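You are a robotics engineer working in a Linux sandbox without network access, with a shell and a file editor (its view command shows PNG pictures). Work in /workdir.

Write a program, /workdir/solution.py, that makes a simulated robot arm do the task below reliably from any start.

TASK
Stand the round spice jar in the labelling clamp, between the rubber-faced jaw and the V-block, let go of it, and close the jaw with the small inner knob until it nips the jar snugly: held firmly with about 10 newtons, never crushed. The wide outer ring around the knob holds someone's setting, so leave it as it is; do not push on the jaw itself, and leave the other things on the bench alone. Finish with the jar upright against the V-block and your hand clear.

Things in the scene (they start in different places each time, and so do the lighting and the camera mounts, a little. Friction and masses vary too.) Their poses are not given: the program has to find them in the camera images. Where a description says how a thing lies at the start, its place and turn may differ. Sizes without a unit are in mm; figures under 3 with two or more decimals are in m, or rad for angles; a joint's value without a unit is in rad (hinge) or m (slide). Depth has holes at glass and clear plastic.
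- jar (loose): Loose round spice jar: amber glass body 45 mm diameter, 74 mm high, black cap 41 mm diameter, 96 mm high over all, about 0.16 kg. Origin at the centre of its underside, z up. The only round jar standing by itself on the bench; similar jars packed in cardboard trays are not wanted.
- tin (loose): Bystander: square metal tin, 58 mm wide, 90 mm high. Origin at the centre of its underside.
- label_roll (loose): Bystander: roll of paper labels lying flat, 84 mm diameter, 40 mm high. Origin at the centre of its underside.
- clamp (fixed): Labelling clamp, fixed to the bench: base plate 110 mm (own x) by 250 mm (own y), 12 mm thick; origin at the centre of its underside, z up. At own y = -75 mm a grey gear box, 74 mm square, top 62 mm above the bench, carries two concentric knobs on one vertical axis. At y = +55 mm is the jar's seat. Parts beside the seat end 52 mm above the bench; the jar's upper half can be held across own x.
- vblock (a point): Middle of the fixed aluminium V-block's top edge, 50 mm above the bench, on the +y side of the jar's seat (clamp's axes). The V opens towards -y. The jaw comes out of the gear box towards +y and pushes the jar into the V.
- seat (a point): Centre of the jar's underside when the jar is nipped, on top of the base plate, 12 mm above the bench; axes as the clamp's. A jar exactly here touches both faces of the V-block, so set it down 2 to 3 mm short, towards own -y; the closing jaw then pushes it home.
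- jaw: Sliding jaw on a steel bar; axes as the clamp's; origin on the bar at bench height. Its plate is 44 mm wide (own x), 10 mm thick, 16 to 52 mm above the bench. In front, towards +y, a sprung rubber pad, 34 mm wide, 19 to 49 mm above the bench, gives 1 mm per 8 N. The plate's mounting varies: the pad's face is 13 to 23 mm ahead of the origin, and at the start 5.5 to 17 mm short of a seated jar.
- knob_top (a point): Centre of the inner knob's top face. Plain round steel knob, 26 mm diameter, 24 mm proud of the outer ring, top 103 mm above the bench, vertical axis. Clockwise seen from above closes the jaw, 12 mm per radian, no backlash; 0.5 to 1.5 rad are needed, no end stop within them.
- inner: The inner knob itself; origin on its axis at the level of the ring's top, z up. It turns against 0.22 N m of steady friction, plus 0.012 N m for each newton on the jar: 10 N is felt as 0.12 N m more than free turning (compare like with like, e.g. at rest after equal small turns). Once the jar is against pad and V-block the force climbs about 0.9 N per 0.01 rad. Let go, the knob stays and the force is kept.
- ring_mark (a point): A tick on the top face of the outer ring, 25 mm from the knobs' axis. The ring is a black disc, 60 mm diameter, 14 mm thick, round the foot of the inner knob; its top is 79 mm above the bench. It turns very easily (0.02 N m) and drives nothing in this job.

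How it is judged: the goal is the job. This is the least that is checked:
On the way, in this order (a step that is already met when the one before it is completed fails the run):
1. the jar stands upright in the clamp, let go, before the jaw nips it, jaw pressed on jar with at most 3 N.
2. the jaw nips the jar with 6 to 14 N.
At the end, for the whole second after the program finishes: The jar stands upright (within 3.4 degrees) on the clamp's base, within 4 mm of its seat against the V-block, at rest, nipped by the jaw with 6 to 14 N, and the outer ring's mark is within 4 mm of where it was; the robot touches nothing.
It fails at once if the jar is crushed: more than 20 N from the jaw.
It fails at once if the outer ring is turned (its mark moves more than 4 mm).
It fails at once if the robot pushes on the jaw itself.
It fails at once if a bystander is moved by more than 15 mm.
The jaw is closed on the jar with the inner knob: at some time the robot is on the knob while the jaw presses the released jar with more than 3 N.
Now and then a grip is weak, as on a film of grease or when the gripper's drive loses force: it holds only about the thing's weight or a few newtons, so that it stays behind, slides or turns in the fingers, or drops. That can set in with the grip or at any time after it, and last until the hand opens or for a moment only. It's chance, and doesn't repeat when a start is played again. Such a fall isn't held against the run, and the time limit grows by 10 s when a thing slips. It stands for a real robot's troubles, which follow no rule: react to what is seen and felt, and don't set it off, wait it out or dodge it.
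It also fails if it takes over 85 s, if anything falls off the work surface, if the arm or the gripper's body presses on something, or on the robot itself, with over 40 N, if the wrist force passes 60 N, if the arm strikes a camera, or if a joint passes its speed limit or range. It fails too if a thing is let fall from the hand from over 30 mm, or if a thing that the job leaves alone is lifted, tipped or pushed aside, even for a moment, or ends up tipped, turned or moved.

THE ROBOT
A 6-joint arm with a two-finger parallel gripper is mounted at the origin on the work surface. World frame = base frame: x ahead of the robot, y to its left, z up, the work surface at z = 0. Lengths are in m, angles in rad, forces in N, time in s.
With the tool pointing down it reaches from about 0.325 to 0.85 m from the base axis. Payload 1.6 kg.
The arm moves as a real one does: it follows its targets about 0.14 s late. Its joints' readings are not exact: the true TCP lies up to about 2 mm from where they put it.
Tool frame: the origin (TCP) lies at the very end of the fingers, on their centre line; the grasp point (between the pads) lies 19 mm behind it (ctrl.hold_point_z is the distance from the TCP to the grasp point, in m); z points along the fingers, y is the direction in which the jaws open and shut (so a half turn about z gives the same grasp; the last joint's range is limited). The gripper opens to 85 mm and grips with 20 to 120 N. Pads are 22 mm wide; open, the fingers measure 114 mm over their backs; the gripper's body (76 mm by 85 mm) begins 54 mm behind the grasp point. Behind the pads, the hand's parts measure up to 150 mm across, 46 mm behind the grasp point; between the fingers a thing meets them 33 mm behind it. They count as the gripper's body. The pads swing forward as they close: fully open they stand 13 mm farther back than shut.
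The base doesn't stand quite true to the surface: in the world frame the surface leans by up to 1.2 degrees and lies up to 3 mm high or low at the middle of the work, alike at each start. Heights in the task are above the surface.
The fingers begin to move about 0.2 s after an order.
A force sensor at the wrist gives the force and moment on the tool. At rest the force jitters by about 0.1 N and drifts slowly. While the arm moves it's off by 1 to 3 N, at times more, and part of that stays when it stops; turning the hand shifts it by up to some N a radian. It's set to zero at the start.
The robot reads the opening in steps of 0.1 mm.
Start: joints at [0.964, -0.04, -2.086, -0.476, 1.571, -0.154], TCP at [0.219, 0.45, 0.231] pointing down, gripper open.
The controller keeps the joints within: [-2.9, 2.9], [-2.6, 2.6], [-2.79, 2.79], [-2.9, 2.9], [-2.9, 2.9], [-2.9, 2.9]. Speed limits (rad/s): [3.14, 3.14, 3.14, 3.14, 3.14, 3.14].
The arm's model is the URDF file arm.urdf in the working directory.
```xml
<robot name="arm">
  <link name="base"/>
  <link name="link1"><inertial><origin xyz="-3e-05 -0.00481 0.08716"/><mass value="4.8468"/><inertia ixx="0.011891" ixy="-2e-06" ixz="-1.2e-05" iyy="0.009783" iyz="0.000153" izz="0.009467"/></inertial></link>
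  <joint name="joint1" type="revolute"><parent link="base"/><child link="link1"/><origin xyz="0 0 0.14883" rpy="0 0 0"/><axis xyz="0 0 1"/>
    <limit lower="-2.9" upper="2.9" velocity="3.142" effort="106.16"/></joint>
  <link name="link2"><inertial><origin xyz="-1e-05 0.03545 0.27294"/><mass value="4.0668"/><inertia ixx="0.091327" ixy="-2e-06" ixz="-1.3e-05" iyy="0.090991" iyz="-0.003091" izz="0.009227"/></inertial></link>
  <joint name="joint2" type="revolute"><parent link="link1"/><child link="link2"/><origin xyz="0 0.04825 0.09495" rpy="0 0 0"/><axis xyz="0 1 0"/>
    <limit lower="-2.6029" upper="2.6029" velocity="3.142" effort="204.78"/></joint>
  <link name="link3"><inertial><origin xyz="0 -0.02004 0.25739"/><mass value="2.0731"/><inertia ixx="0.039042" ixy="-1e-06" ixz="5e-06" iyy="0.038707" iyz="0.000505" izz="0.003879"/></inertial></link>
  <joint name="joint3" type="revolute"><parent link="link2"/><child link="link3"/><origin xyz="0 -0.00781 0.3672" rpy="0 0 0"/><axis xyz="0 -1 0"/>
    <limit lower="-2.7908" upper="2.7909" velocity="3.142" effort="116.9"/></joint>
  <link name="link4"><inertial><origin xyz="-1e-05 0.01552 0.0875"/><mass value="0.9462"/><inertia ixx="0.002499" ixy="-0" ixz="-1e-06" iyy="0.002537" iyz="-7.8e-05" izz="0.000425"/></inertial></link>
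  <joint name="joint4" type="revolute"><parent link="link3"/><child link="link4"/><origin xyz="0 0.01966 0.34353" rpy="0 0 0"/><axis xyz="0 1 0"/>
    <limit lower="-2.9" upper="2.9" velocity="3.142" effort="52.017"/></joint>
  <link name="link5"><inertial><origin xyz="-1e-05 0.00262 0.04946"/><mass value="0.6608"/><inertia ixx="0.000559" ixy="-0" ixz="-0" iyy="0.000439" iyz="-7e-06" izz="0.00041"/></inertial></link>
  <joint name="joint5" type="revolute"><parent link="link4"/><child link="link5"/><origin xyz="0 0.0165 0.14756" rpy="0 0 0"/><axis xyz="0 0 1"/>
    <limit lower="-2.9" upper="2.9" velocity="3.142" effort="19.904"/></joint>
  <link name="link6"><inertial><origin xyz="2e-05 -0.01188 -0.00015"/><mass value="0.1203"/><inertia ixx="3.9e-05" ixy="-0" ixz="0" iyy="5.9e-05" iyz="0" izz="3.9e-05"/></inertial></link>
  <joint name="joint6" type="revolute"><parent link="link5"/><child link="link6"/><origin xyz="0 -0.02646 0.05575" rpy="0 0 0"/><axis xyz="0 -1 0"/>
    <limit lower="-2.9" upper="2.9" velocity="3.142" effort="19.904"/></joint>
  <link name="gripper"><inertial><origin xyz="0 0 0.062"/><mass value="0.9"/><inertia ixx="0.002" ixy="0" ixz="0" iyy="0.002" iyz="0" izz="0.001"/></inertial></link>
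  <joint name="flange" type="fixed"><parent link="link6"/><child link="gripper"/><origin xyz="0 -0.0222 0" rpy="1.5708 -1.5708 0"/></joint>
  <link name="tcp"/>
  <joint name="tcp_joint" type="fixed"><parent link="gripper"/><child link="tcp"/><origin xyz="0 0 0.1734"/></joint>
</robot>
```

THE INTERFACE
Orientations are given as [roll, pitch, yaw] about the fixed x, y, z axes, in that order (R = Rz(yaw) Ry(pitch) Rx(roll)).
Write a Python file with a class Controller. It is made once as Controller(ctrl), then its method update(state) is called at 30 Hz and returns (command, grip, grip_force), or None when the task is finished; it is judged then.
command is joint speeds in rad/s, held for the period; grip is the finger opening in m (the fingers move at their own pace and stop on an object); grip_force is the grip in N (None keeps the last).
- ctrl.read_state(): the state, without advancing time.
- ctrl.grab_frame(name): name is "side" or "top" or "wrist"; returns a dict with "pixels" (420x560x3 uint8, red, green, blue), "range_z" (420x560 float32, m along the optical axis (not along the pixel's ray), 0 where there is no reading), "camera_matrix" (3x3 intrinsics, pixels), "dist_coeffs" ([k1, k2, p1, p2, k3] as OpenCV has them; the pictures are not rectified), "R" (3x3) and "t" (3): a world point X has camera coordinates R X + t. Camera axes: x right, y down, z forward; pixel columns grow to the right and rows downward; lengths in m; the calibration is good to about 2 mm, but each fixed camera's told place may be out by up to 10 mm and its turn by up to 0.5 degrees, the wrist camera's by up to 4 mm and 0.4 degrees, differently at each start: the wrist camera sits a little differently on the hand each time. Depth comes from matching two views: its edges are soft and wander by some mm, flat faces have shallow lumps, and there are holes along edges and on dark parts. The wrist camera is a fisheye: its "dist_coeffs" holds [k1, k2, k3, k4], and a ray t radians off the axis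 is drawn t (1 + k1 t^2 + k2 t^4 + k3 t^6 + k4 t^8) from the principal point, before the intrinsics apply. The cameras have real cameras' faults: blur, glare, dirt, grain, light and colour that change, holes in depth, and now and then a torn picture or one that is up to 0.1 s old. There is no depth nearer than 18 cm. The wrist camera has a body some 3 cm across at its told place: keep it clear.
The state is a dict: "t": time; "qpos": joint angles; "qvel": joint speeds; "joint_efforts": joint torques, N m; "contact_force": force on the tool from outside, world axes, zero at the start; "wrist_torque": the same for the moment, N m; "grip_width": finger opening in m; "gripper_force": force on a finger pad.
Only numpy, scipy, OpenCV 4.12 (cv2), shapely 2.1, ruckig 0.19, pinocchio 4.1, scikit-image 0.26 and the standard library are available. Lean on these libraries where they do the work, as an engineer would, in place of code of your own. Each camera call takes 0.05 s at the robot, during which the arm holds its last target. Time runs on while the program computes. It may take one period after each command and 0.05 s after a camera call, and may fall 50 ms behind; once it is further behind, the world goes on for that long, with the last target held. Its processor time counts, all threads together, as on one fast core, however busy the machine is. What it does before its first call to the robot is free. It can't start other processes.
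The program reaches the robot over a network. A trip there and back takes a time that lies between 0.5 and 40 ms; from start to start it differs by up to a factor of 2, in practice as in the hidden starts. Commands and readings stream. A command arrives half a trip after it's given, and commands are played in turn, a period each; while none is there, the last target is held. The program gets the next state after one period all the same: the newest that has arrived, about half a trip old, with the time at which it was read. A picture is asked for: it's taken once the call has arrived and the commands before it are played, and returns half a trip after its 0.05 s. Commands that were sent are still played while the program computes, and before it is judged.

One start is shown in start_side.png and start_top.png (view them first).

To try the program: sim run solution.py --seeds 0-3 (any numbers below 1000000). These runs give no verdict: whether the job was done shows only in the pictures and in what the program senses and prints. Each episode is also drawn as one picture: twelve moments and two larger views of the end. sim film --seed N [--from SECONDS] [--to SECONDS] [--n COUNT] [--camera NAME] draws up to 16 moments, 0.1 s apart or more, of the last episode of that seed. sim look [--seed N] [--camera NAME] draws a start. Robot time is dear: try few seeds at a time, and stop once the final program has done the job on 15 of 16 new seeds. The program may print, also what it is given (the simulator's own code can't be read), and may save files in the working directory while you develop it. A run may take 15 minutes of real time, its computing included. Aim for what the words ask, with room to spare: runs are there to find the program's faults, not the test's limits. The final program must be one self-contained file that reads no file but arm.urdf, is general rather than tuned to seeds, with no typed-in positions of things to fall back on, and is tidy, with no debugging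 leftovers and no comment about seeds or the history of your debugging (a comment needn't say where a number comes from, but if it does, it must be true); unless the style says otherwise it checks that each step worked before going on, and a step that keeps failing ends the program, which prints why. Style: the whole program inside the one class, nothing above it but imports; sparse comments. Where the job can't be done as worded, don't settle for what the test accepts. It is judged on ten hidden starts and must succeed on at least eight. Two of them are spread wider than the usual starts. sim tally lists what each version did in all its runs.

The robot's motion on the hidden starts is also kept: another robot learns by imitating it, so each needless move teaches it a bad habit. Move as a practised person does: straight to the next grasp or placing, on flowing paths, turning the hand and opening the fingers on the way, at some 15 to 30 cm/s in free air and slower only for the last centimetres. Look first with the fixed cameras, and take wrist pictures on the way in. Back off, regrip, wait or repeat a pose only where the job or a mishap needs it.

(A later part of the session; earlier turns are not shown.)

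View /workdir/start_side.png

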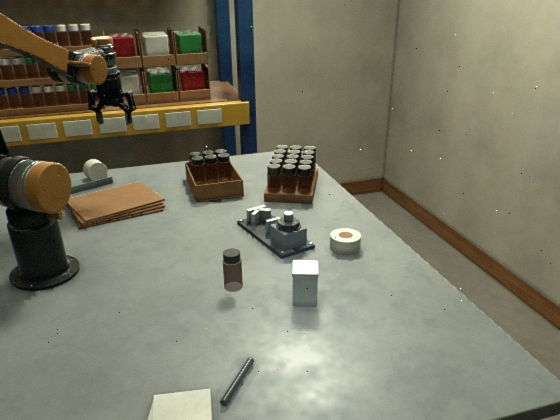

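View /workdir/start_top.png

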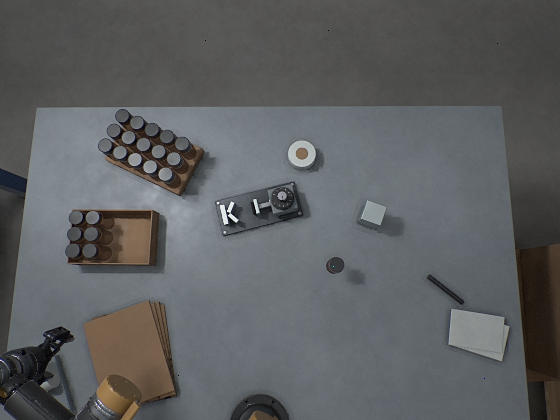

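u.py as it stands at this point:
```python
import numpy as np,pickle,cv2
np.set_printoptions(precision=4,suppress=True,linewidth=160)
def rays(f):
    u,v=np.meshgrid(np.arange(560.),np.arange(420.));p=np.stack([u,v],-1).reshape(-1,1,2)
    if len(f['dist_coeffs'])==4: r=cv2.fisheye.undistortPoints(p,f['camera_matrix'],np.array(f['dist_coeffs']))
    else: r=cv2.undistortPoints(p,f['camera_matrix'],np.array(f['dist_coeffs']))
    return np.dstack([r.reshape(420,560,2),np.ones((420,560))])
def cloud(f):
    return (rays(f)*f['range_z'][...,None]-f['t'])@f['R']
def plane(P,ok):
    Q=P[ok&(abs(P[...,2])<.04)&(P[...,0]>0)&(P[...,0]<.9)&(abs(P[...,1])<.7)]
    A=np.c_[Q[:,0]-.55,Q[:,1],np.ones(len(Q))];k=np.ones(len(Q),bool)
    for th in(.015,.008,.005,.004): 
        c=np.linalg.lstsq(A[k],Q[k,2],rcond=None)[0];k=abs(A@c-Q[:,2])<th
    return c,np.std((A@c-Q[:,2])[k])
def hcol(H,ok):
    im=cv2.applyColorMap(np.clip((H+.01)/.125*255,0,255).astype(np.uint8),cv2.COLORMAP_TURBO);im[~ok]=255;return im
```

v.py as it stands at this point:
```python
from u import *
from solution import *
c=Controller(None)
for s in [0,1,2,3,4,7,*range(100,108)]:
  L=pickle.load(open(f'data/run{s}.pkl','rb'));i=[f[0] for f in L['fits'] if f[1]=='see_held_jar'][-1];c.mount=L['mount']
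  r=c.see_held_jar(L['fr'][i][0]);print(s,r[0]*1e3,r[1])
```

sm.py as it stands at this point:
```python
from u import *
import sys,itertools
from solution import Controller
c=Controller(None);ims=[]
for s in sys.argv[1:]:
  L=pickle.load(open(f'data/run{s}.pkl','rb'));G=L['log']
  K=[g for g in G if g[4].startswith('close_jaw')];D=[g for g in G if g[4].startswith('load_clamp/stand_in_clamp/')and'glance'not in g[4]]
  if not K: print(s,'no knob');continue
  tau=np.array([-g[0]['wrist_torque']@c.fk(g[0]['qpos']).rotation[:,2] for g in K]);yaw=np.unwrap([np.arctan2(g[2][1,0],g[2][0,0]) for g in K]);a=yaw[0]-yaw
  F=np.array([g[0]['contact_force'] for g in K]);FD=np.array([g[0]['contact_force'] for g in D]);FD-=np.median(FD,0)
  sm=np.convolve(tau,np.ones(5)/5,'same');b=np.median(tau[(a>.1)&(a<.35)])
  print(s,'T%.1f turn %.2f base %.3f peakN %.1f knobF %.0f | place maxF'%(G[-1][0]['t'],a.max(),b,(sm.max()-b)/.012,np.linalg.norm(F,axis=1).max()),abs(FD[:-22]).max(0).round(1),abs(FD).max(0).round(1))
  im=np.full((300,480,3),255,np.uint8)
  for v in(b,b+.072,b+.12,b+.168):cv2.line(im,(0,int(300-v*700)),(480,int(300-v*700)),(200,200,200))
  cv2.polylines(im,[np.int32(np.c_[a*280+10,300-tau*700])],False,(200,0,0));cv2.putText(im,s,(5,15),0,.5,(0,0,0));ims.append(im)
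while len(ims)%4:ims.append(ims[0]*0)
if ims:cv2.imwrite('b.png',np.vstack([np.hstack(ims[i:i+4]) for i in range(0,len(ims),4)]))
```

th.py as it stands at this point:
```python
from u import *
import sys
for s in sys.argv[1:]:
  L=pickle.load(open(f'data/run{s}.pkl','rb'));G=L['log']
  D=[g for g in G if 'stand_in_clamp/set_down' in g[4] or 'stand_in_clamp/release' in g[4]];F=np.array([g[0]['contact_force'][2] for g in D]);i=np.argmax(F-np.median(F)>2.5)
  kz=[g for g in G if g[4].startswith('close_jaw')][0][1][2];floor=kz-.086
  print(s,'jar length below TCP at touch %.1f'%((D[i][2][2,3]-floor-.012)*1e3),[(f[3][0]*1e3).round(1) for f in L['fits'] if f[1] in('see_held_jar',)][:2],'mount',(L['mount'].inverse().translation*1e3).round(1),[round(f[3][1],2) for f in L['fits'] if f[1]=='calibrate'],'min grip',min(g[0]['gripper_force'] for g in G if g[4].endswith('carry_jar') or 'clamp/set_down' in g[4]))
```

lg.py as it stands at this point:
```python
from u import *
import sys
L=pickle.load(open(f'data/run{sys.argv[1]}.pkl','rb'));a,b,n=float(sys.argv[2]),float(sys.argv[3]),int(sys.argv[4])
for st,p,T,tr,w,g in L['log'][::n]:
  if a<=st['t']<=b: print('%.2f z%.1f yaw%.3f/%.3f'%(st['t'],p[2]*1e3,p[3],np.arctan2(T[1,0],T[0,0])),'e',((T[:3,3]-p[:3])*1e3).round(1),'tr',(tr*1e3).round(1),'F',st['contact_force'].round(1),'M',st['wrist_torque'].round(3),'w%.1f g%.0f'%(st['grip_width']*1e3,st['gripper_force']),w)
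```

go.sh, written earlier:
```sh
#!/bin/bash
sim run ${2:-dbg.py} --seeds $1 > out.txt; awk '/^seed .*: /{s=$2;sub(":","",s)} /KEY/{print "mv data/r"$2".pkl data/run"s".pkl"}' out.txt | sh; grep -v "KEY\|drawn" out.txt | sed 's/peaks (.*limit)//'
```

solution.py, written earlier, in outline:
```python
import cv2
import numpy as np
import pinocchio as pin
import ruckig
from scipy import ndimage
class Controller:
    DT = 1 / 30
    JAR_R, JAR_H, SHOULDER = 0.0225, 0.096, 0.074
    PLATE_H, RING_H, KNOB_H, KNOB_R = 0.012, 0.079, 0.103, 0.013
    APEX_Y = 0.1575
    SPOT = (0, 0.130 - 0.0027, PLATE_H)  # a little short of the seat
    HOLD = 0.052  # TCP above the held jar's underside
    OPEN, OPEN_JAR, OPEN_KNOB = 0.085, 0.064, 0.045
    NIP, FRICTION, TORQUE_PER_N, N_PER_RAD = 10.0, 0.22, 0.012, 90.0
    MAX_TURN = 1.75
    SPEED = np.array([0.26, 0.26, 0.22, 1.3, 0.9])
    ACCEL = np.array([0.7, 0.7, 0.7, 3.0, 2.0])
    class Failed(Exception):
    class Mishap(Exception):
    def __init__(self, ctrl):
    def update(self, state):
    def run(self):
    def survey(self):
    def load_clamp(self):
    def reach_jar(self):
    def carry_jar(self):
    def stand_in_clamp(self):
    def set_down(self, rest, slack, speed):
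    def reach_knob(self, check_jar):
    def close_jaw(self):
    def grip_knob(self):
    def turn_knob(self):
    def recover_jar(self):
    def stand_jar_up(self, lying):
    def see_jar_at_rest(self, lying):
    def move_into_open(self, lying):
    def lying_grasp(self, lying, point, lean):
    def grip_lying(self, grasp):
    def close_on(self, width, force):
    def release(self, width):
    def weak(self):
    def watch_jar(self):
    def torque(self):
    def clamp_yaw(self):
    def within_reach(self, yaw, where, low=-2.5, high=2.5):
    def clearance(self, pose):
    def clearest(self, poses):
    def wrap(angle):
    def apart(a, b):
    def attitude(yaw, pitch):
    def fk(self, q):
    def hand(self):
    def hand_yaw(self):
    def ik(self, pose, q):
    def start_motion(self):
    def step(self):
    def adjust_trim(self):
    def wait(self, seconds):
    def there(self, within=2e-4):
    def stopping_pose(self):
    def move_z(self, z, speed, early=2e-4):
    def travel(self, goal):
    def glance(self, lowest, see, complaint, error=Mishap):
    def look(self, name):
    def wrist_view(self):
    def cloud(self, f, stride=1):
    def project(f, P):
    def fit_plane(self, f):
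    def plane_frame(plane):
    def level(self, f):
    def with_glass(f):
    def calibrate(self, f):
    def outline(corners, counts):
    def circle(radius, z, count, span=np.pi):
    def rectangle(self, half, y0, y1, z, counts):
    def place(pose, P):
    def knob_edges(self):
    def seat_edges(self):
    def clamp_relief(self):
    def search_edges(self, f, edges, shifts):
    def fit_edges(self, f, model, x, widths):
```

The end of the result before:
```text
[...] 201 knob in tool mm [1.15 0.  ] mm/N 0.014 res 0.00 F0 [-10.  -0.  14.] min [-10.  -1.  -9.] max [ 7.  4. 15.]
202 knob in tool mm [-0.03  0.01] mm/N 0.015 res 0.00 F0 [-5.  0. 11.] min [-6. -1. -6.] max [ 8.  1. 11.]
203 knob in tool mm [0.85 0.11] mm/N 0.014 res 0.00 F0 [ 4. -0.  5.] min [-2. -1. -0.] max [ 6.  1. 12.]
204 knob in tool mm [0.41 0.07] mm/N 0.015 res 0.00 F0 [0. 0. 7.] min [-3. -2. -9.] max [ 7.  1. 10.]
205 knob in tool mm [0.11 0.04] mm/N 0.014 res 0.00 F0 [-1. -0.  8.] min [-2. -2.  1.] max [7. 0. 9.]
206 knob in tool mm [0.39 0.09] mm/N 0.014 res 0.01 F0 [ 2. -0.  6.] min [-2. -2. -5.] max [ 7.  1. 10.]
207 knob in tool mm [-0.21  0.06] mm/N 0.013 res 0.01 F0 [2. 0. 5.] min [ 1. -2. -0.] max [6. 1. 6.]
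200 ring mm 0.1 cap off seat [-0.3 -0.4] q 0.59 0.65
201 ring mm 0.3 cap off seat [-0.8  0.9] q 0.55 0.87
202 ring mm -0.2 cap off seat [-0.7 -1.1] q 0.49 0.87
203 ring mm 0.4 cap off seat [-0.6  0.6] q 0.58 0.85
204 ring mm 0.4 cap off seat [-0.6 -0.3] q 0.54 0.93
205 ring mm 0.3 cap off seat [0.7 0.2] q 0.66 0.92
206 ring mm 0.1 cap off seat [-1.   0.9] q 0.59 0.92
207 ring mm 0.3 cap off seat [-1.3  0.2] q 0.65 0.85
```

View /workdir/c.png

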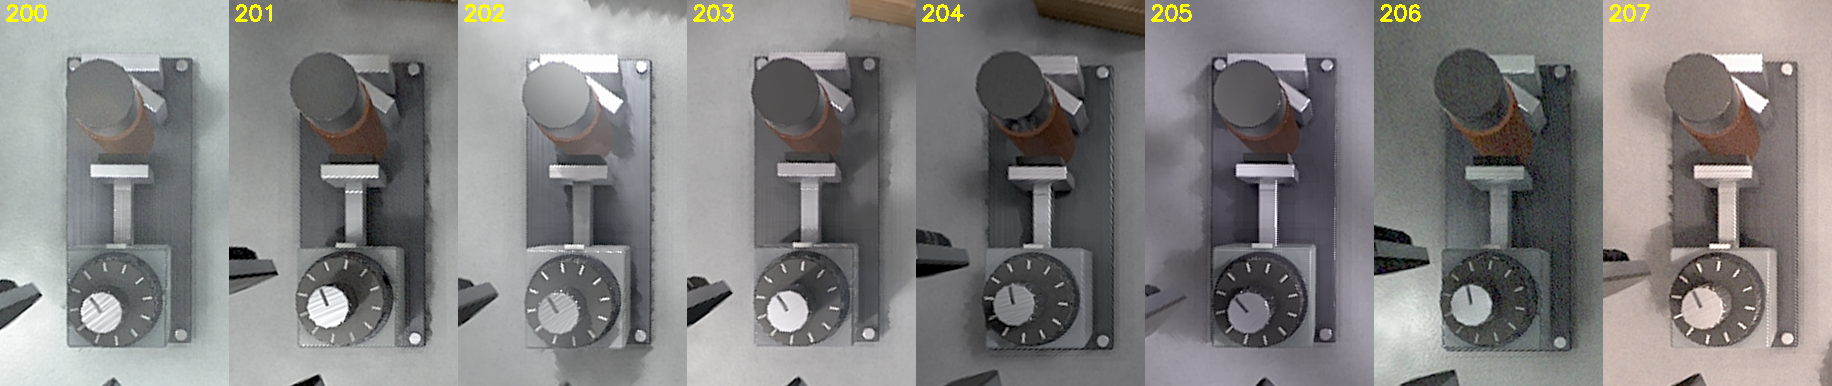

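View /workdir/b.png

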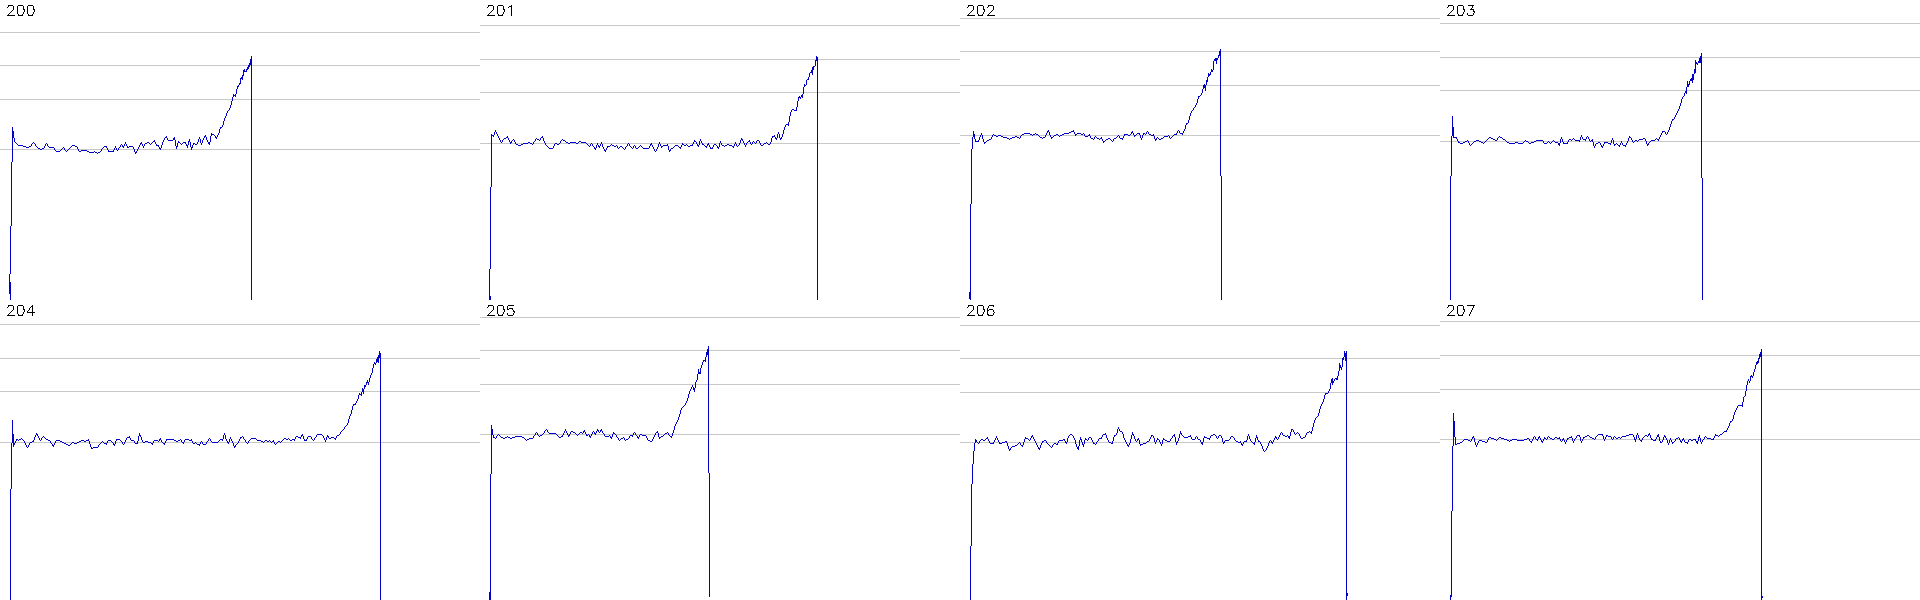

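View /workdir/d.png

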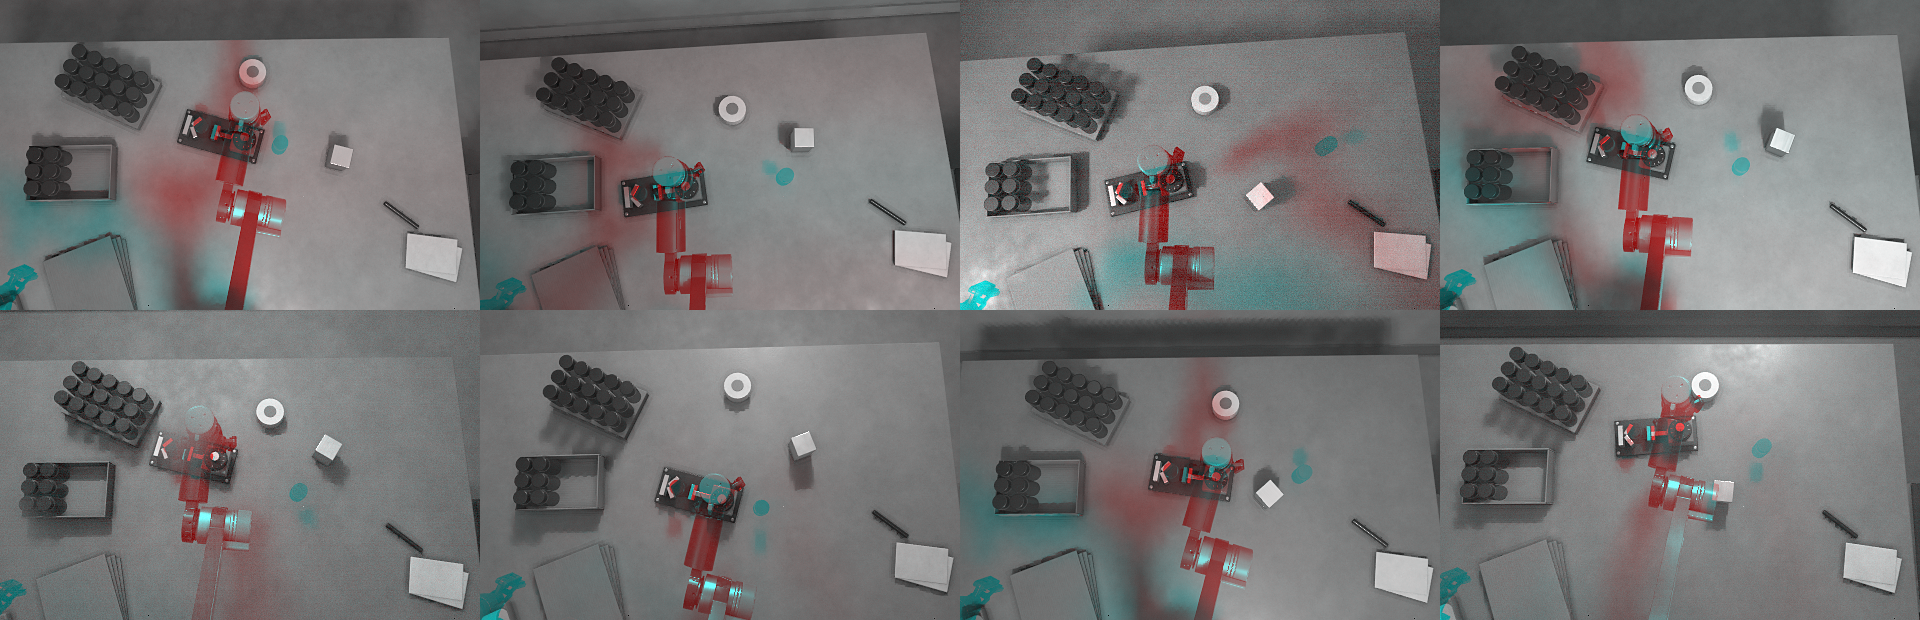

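```bash
cd /workdir; cat > v.py <<'E'
from u import *
from solution import Controller
for j in([.36,-.1],[.34,-.3],[.35,-.5],[.65,-.5],[.8,-.2],[.42,-.55]):
 for cl in([.42,.1,.9],[.76,-.15,-.9],[.45,-.2,1.0]):
  c=Controller(None);c.state=dict(qpos=np.array([0.964, -0.04, -2.086, -0.476, 1.571, -0.154]));c.start_motion();c.things=np.array([[*cl[:2],.1]]);c.clamp=np.array(cl);e=v=0
  y=c.within_reach(c.clamp_yaw(),j);k=c.within_reach(c.clamp_yaw(),cl,low=-.8);s=c.place(cl,c.SPOT)[:2]
  for g in([*j,.16,y,0],[*j,.052,y,0],[*s,.14,c.clamp_yaw(),0],[*s,.064,c.clamp_yaw(),0],[*cl[:2],.135,k,0],[*cl[:2],.135,k-1.75,0]):
    for _ in c.travel(g):
      v=max(v,abs(c.step()).max());c.state['qpos']=c.q;e=max(e,np.linalg.norm(c.hand().translation-c.pose[:3]),.1*abs(c.hand_yaw()-c.pose[3]))
  print(j,cl,'err %.1f mm, speed %.2f'%(e*1e3,v))
E
python3 v.py; ./go.sh 208-213 | grep -v "calibrate\|see_\|fit_"; S=$(seq 208 213); python3 sm.py $S; python3 fin.py $S; python3 th.py $(seq 200 213) | awk '{print $1,$8,$NF}'; sim run solution.py --seeds 214,215 | tee out2.txt; python3 -c "
import cv2,re,numpy as np
cv2.imwrite('a.png',np.hstack([cv2.imread(p) for p in re.findall(r'/workdir/pics/\S+',open('out2.txt').read())]))"; md5sum solution.py
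```

View /workdir/a.png

View /workdir/c.png

View /workdir/d.png

View /workdir/b.png

```text
[0.36, -0.1] [0.42, 0.1, 0.9] err 0.0 mm, speed 1.41
[0.36, -0.1] [0.76, -0.15, -0.9] err 0.0 mm, speed 1.39
[0.36, -0.1] [0.45, -0.2, 1.0] err 0.0 mm, speed 1.32
[0.34, -0.3] [0.42, 0.1, 0.9] err 0.0 mm, speed 1.30
[0.34, -0.3] [0.76, -0.15, -0.9] err 0.0 mm, speed 1.30
[0.34, -0.3] [0.45, -0.2, 1.0] err 0.0 mm, speed 1.30
[0.35, -0.5] [0.42, 0.1, 0.9] err 0.0 mm, speed 1.30
[0.35, -0.5] [0.76, -0.15, -0.9] err 0.0 mm, speed 1.30
[0.35, -0.5] [0.45, -0.2, 1.0] err 0.0 mm, speed 1.30
[0.65, -0.5] [0.42, 0.1, 0.9] err 0.0 mm, speed 1.30
[0.65, -0.5] [0.76, -0.15, -0.9] err 0.0 mm, speed 1.30
[0.65, -0.5] [0.45, -0.2, 1.0] err 0.0 mm, speed 1.30
[0.8, -0.2] [0.42, 0.1, 0.9] err 0.0 mm, speed 1.30
[0.8, -0.2] [0.76, -0.15, -0.9] err 0.0 mm, speed 1.30
[0.8, -0.2] [0.45, -0.2, 1.0] err 0.0 mm, speed 1.30
[0.42, -0.55] [0.42, 0.1, 0.9] err 0.0 mm, speed 1.30
[0.42, -0.55] [0.76, -0.15, -0.9] err 0.0 mm, speed 1.30
[0.42, -0.55] [0.45, -0.2, 1.0] err 0.0 mm, speed 1.30
seed 208: ran (21.79 s, 0.07 s of it while the program computed)
  : {'wrist_N': 11.86, 'joint_speed': 0.29}
  printed:
    Jar nipped with about 9.7 N after 1.05 rad
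seed 209: ran (23.11 s, 0.06 s of it while the program computed)
  : {'wrist_N': 9.27, 'joint_speed': 0.2}
  printed:
    Jar nipped with about 9.8 N after 1.14 rad
seed 210: ran (23.07 s, 0.08 s of it while the program computed)
  : {'wrist_N': 11.31, 'joint_speed': 0.27}
  printed:
    Jar nipped with about 9.8 N after 1.30 rad
seed 211: ran (18.67 s, 0.05 s of it while the program computed)
  : {'wrist_N': 10.61, 'joint_speed': 0.31}
  printed:
    Jar nipped with about 9.8 N after 0.64 rad
seed 212: ran (21.37 s, 0.06 s of it while the program computed)
  : {'wrist_N': 7.87, 'joint_speed': 0.29}
  printed:
    Jar nipped with about 9.8 N after 0.74 rad
seed 213: ran (18.98 s)
  : {'wrist_N': 10.55, 'joint_speed': 0.23}
  printed:
    Jar nipped with about 9.7 N after 0.70 rad
6 run
208 T20.1 turn 1.05 base 0.229 peakN 10.3 knobF 12 | place maxF [0.6 0.6 0.8] [1.3 0.6 7.4]
209 T21.5 turn 1.15 base 0.220 peakN 10.2 knobF 11 | place maxF [0.7 0.7 0.9] [1.2 0.7 8.6]
210 T21.4 turn 1.31 base 0.230 peakN 11.1 knobF 13 | place maxF [0.6 2.3 0.6] [2.  2.3 9.3]
211 T17.0 turn 0.65 base 0.224 peakN 10.3 knobF 13 | place maxF [0.6 0.6 1. ] [1.3 0.6 7.7]
212 T19.7 turn 0.74 base 0.222 peakN 10.4 knobF 9 | place maxF [0.6 1.  0.7] [1.4 1.  8.7]
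213 T17.3 turn 0.71 base 0.229 peakN 10.6 knobF 12 | place maxF [0.7 0.8 0.8] [0.7 0.8 1.9]
208 ring mm 0.1 cap off seat [0.5 1. ] q 0.51 0.85
209 ring mm 0.1 cap off seat [-0.3  0.9] q 0.56 0.88
210 ring mm 0.6 cap off seat [-1.7  0.3] q 0.62 0.90
211 ring mm 0.7 cap off seat [-3.4 -1. ] q 0.51 0.53
212 ring mm -0.1 cap off seat [-0.2 -0.7] q 0.64 0.57
213 ring mm -0.0 cap off seat [-0.9  0.9] q 0.61 0.65
200 53.2 29.426969289779663
201 52.9 29.38886046409607
202 52.8 29.745930433273315
203 52.6 29.906596541404724
204 53.4 29.668928682804108
205 52.9 28.96498739719391
206 53.1 28.86817842721939
207 52.8 29.702916741371155
208 52.9 29.53744947910309
209 52.8 29.87729698419571
210 52.9 29.52617973089218
211 53.3 29.667876362800598
212 53.1 29.403987228870392
213 107.8 23.922173380851746
seed 214: ran (20.94 s)
  peaks (forces smoothed over 0.04 s; joint_speed as a share of its limit): {'wrist_N': 15.09, 'joint_speed': 0.27}
  printed:
    Jar nipped with about 9.8 N after 0.97 rad
seed 215: ran (20.27 s)
  peaks (forces smoothed over 0.04 s; joint_speed as a share of its limit): {'wrist_N': 8.36, 'joint_speed': 0.35}
  printed:
    Jar nipped with about 9.7 N after 0.91 rad
seed 214 drawn, picture: /workdir/pics/film_57_214.png
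seed 215 drawn, picture: /workdir/pics/film_57_215.png
2 run
631584d9fc8b2af3bfde96d626b45c60  solution.py
```

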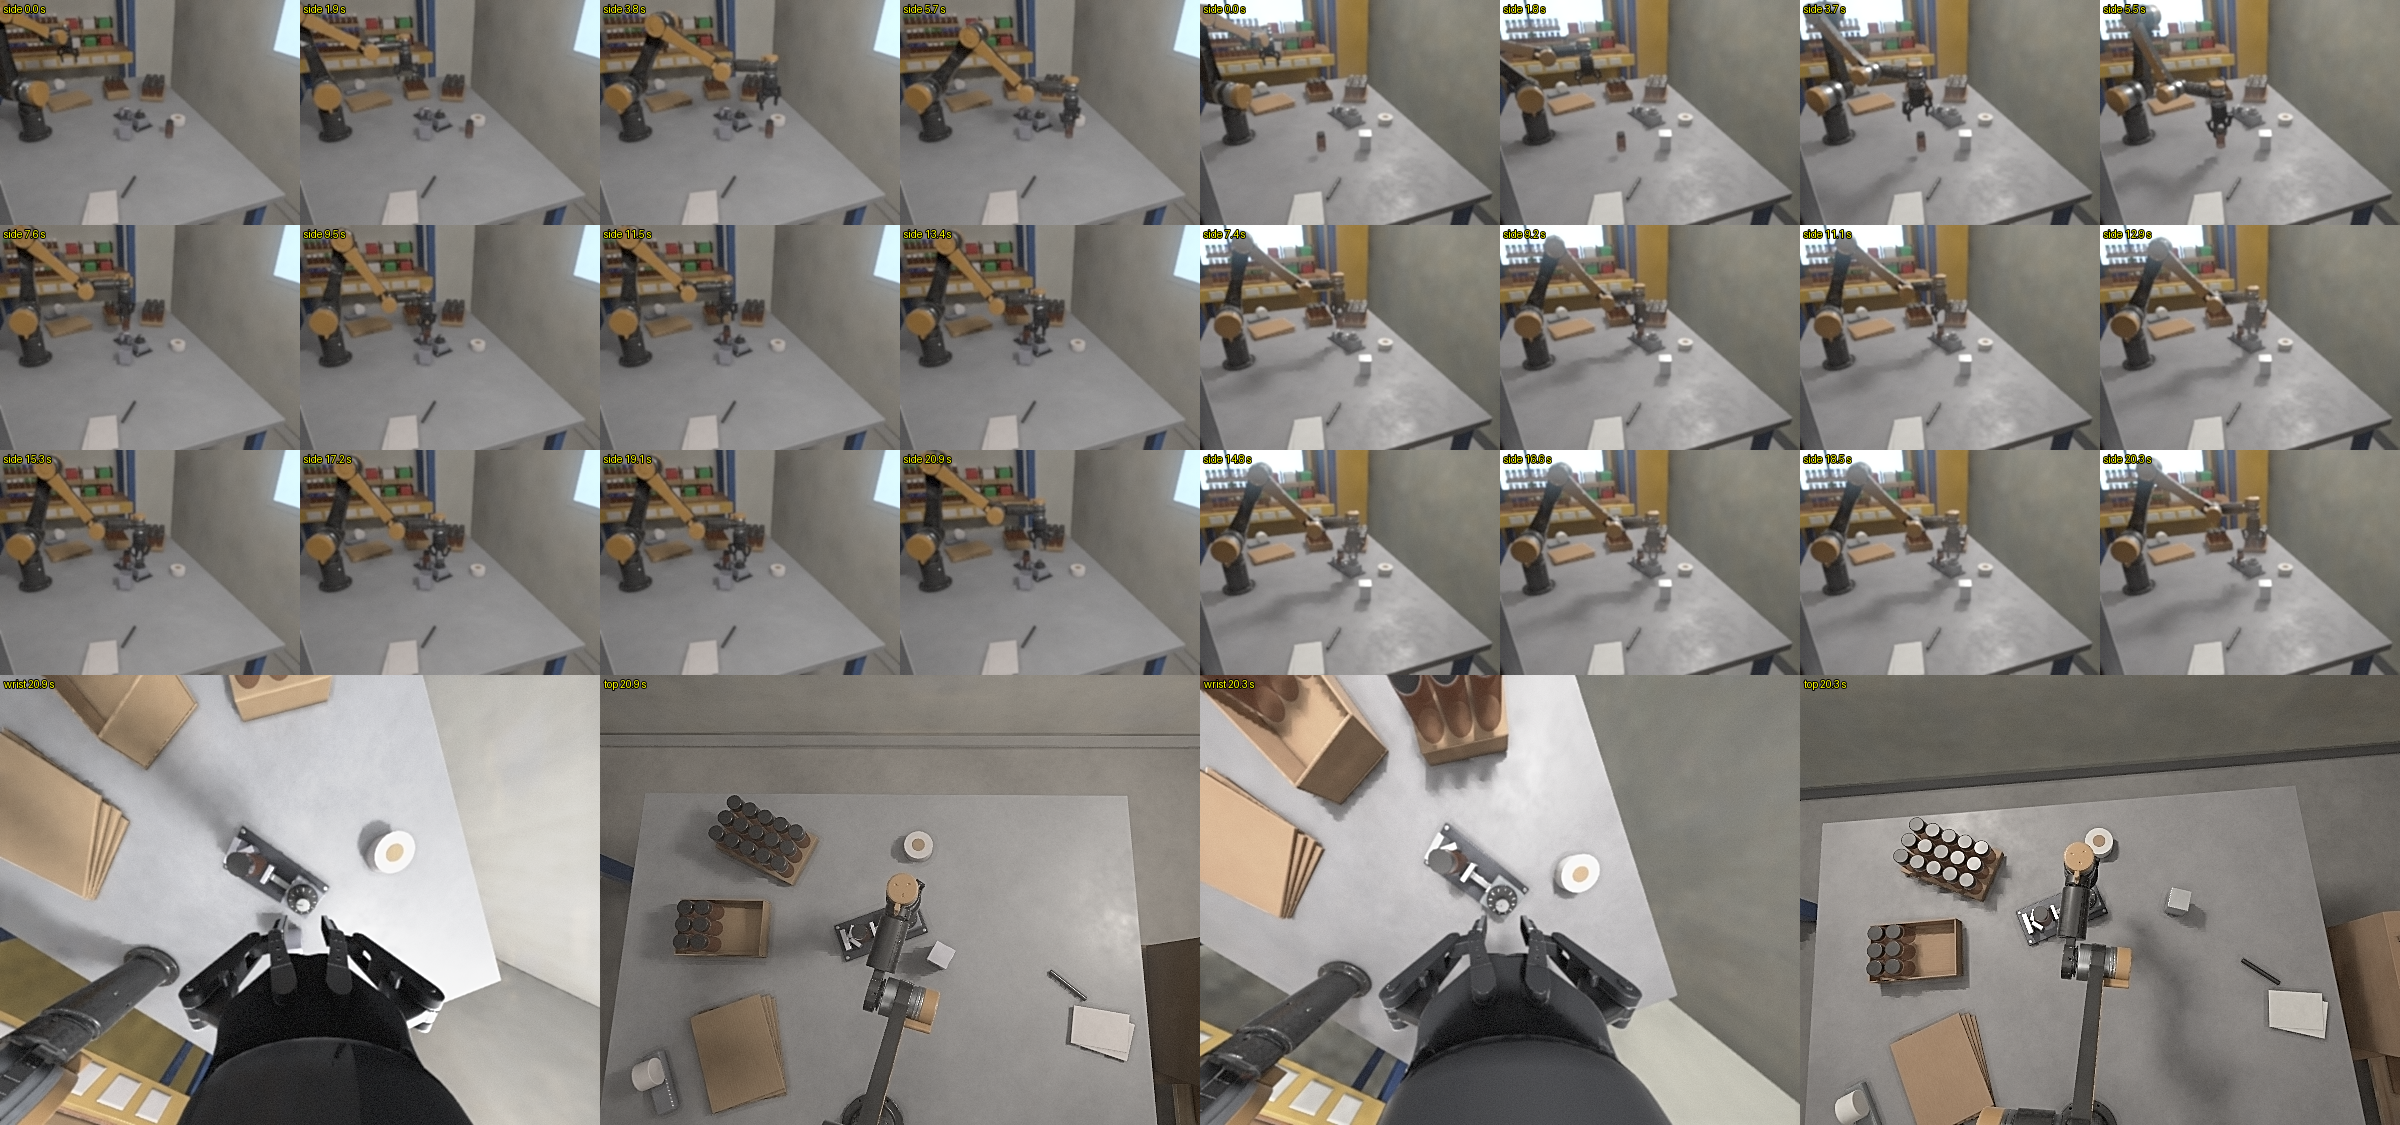

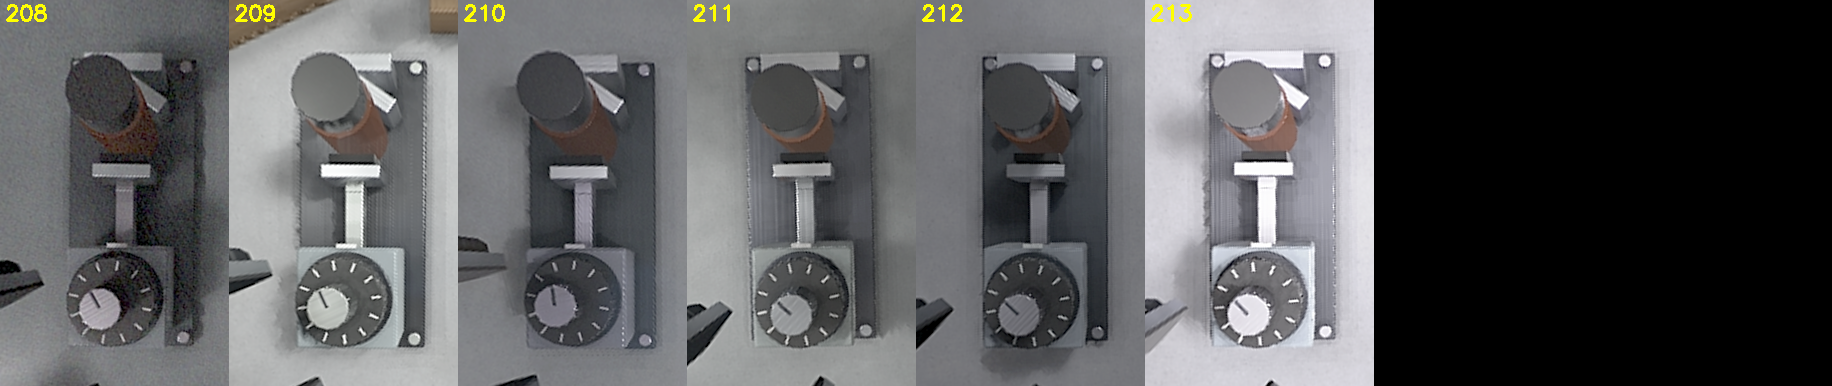

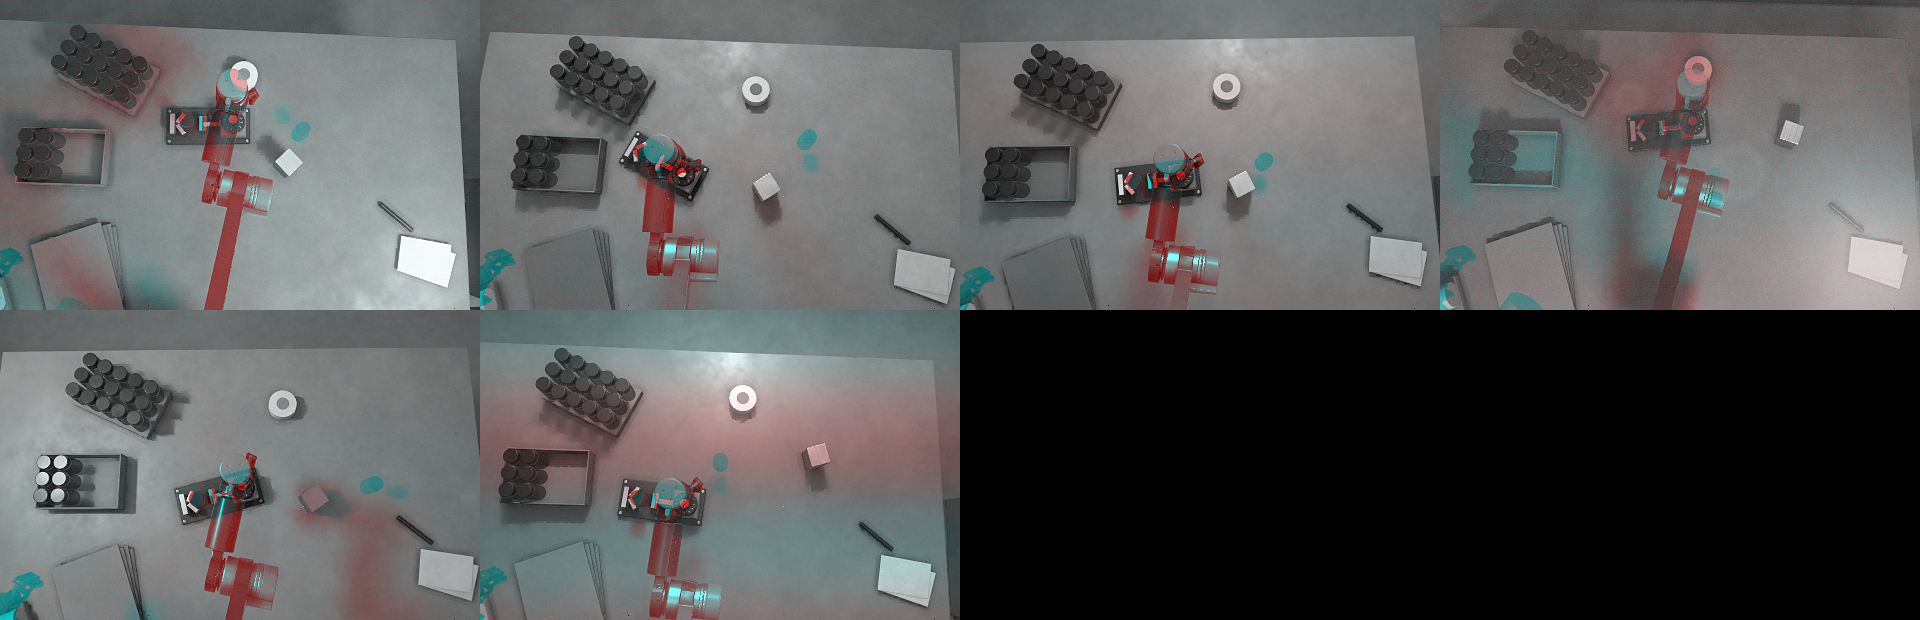

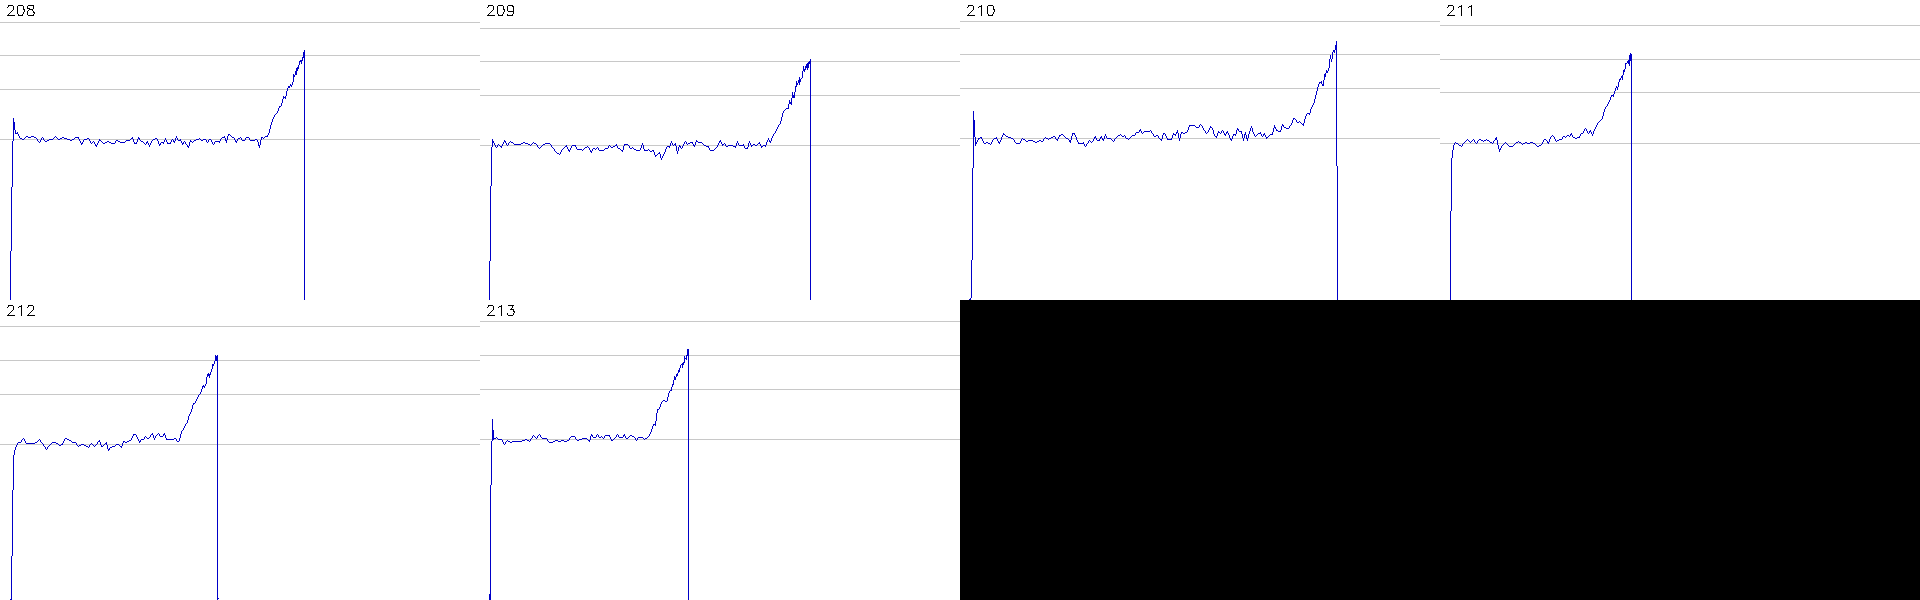

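```bash
cd /workdir; awk '/^seed 211/,/nipped/;/^seed 213/,/nipped/' out.txt | grep -v drawn; python3 lg.py 213 7 11 4 | cut -c1-14,62-170; cat > v.py <<'E'
from u import *
from solution import Controller
class K:
  def grab_frame(s,n): return s.f
k=K();c=Controller(k)
for s in range(200,214):
  L=pickle.load(open(f'data/run{s}.pkl','rb'));f=k.f=L['end'];c.look('wrist');c.clamp=c.pose=L['clamp'];c.level(f)
  E=np.concatenate([c.seat_edges(),c.knob_edges()]);c0=[x for x in L['fits'] if x[1]=='fit_clamp'][0][3][0];cl,q=c.fit_edges(f,lambda x:c.place(x,E),c0,(4,3,2))
  E=c.circle(.02,.108,60)+[0,.13,0];x,q2=c.fit_edges(f,lambda x:c.place(cl,E+[*x,0]),[0,0],(3,2));print(s,(x*1e3).round(1),round(q,2),round(q2,2))
E
python3 v.py; sim tally | tail -25
```

```text
seed 211: ran (18.67 s, 0.05 s of it while the program computed)
  peaks (forces smoothed over 0.04 s; joint_speed as a share of its limit): {'wrist_N': 10.61, 'joint_speed': 0.31}
  printed:
    KEY 972386
    3.3 calibrate [ 0.     -0.     -0.0001] q 1.00
    3.3 see_jar [ 0.002 -0.003] q 1.00
    6.7 fit_clamp [ 0.635  -0.0722  0.135 ] q 0.86
    6.7 see_held_jar [0.0001] q 0.97
    6.7 see_held_jar [0.] q 1.00
    11.1 fit_clamp [ 0.6346 -0.0724  0.1315] q 0.56
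    11.1 see_jar_seated [ 0.0004 -0.0003] q 0.85
    Jar nipped with about 9.8 N after 0.64 rad
seed 213: ran (18.98 s)
  peaks (forces smoothed over 0.04 s; joint_speed as a share of its limit): {'wrist_N': 10.55, 'joint_speed': 0.23}
  printed:
    KEY 1128499
    3.2 calibrate [ 0.0001 -0.      0.    ] q 1.00
    3.2 see_jar [ 0.0004 -0.0021] q 1.00
    6.6 fit_clamp [ 0.453   0.0361 -0.0903] q 0.85
    6.6 see_held_jar [-0.0018] q 0.64
    6.6 see_held_jar [-0.0023  0.0078] q 0.72
    6.6 see_held_jar [-0.0067  0.0126] q 0.74
    6.6 see_held_jar [ 0.0044 -0.0073] q 0.56
    6.6 see_held_jar [-0.0002  0.0312] q 0.47
    6.6 see_held_jar [0.0063 0.0005] q 0.66
    6.6 see_held_jar [-0.0023] q 0.85
    11.2 fit_clamp [ 0.453   0.0353 -0.0888] q 0.71
    11.2 see_jar_seated [-0.0001  0.0027] q 0.82
    Jar nipped with about 9.7 N after 0.70 rad
6 run
6 run
7.06 z119.8 ya0. ] F [-0.5 -0.2 -2.3] M [ 0.033 -0.02   0.005] w44.2 g24 load_clamp/stand_in_clamp
7.19 z119.5 ya0. ] F [-0.1 -0.5 -1.7] M [ 0.002 -0.005 -0.002] w44.2 g24 load_clamp/stand_in_clamp/set_down
7.33 z116.3 ya0. ] F [ 0.  -0.1 -1.5] M [0.003 0.005 0.006] w44.2 g24 load_clamp/stand_in_clamp/set_down
7.46 z111.0 ya0. ] F [-0.   0.1 -1.1] M [-0.     0.007  0.001] w44.2 g24 load_clamp/stand_in_clamp/set_down
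7.59 z105.6 ya] F [ 0.2 -0.3 -1.1] M [0.002 0.002 0.001] w44.2 g24 load_clamp/stand_in_clamp/set_down
7.72 z100.3 ya] F [ 0.  -0.2 -1.6] M [ 0.006  0.002 -0.002] w44.2 g24 load_clamp/stand_in_clamp/set_down
7.86 z95.0 yaw. ] F [ 0.2 -0.5 -1.7] M [0.006 0.004 0.002] w44.2 g24 load_clamp/stand_in_clamp/set_down
7.99 z89.6 yaw. ] F [-0.  -0.5 -1.4] M [ 0.006  0.003 -0.003] w44.2 g24 load_clamp/stand_in_clamp/set_down
8.12 z84.3 yaw. ] F [-0.4  0.  -2.2] M [0.007 0.007 0.006] w44.2 g24 load_clamp/stand_in_clamp/set_down
8.26 z79.0 yaw. ] F [ 0.1 -0.2 -2.3] M [-0.     0.002  0.002] w44.2 g24 load_clamp/stand_in_clamp/set_down
8.39 z76.9 yaw. ] F [-0.4 -0.7 -1.5] M [0.007 0.002 0.01 ] w44.2 g24 load_clamp/stand_in_clamp/set_down
8.53 z75.9 yaw. ] F [-0.3 -0.2 -1.2] M [-0.011  0.018  0.006] w44.2 g24 load_clamp/stand_in_clamp/set_down
8.66 z74.8 yaw. ] F [-0.4 -0.5 -1.4] M [-0.02   0.018  0.004] w44.2 g24 load_clamp/stand_in_clamp/set_down
8.79 z73.7 yaw. ] F [-0.1 -0.7 -1.7] M [-0.02   0.021  0.006] w44.2 g24 load_clamp/stand_in_clamp/set_down
8.93 z72.7 yaw. ] F [-0.2 -0.5 -1.1] M [-0.024  0.017  0.007] w44.2 g24 load_clamp/stand_in_clamp/set_down
9.06 z71.6 yaw. ] F [-0.  -0.4 -1.6] M [-0.015  0.01   0.011] w44.2 g24 load_clamp/stand_in_clamp/set_down
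9.19 z70.5 yaw. ] F [-0.2 -0.4 -1.6] M [-0.012  0.017  0.005] w44.2 g24 load_clamp/stand_in_clamp/set_down
9.32 z69.6 yaw. ] F [-0.2 -0.3 -1.8] M [-0.015  0.009 -0.002] w44.2 g24 load_clamp/stand_in_clamp/release
9.46 z69.6 yaw. ] F [-0.1 -0.2 -1.4] M [-0.     0.     0.006] w44.2 g24 load_clamp/stand_in_clamp/release
9.59 z69.6 yaw F [-0.2 -0.   0.3] M [ 0.005 -0.003  0.01 ] w52.4 g0 load_clamp/stand_in_clamp/release
9.72 z71.8 yaw. ] F [-0.2 -0.3 -0.1] M [0.001 0.001 0.006] w63.9 g0 load_clamp/reach_knob/move_z
9.86 z84.6 yaw  0. ] F [-0.1 -0.  -0.6] M [ 0.002 -0.008  0.002] w63.9 g0 load_clamp/reach_knob/move_z
9.99 z106.7 ya8  0. ] F [-0.8  0.1 -0.6] M [0.002 0.004 0.005] w63.9 g0 load_clamp/reach_knob/move_z
10.12 z126.3 y.8  0. ] F [-0.5 -0.   1. ] M [ 0.003 -0.004 -0.001] w63.9 g0 load_clamp/reach_knob/travel
10.26 z134.5 y.8  0. ] F [-0.1 -1.3  1.4] M [ 0.007 -0.012  0.007] w63.9 g0 load_clamp/reach_knob/travel
10.39 z135.0 y 0. ] F [0.1 1.1 1. ] M [ 0.045 -0.017  0.007] w63.9 g0 load_clamp/reach_knob/travel
10.53 z135.0 y 0. ] F [-0.1 -0.4 -0.2] M [0.038 0.007 0.006] w63.9 g0 load_clamp/reach_knob/travel
10.66 z135.0 y 0. ] F [ 0.2  0.2 -0.2] M [0.017 0.004 0.001] w63.9 g0 load_clamp/reach_knob/travel
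10.79 z135.0 y 0. ] F [-0.4 -0.5 -0.9] M [0.005 0.007 0.006] w63.9 g0 load_clamp/reach_knob/travel
10.93 z135.0 y 0. ] F [-0.5 -0.8  0.6] M [-0.045 -0.004  0.008] w63.9 g0 load_clamp/reach_knob/travel
200 [-0.3  0.1] 0.54 0.65
201 [-0.6  0.8] 0.52 0.87
202 [-0.5 -0.1] 0.49 0.85
203 [-0.5  0.1] 0.52 0.85
204 [-0.5 -0.4] 0.49 0.93
205 [0.5 0.7] 0.54 0.9
206 [-1.   0.3] 0.56 0.92
207 [-1.1 -0. ] 0.59 0.83
208 [-0.4 -0. ] 0.47 0.87
209 [-0.8  0.3] 0.49 0.92
210 [-1.4  0.1] 0.53 0.9
211 [-0.6 -0.3] 0.51 0.75
212 [-0.2  0.1] 0.61 0.55
213 [-0.8  0.5] 0.56 0.65
version 1, probe.py: 8 runs, on seeds 0-7; peak wrist force 0 N, highest fall 0 mm, largest shift of a thing to be left alone 0 mm
version 2, probe.py: 6 runs, on seeds 0-2,5-7; peak wrist force 2 N, highest fall 0 mm, largest shift of a thing to be left alone 0 mm
version 3, dbg.py: 6 runs, on seeds 0-3; peak wrist force 19 N, highest fall 0 mm, largest shift of a thing to be left alone 0 mm
version 4, inj.py: 10 runs, on seeds 0-4,7; peak wrist force 33 N, highest fall 107 mm, largest shift of a thing to be left alone 18 mm
version 5, dbg.py: 22 runs, on seeds 100-107,200-213; peak wrist force 40 N, highest fall 0 mm, largest shift of a thing to be left alone 0 mm
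version 6, inj.py: 3 runs, on seeds 2,104,107; peak wrist force 41 N, highest fall 0 mm, largest shift of a thing to be left alone 0 mm
version 7, solution.py as it stands: 2 runs, on seeds 214-215; peak wrist force 15 N, highest fall 0 mm, largest shift of a thing to be left alone 0 mm
```

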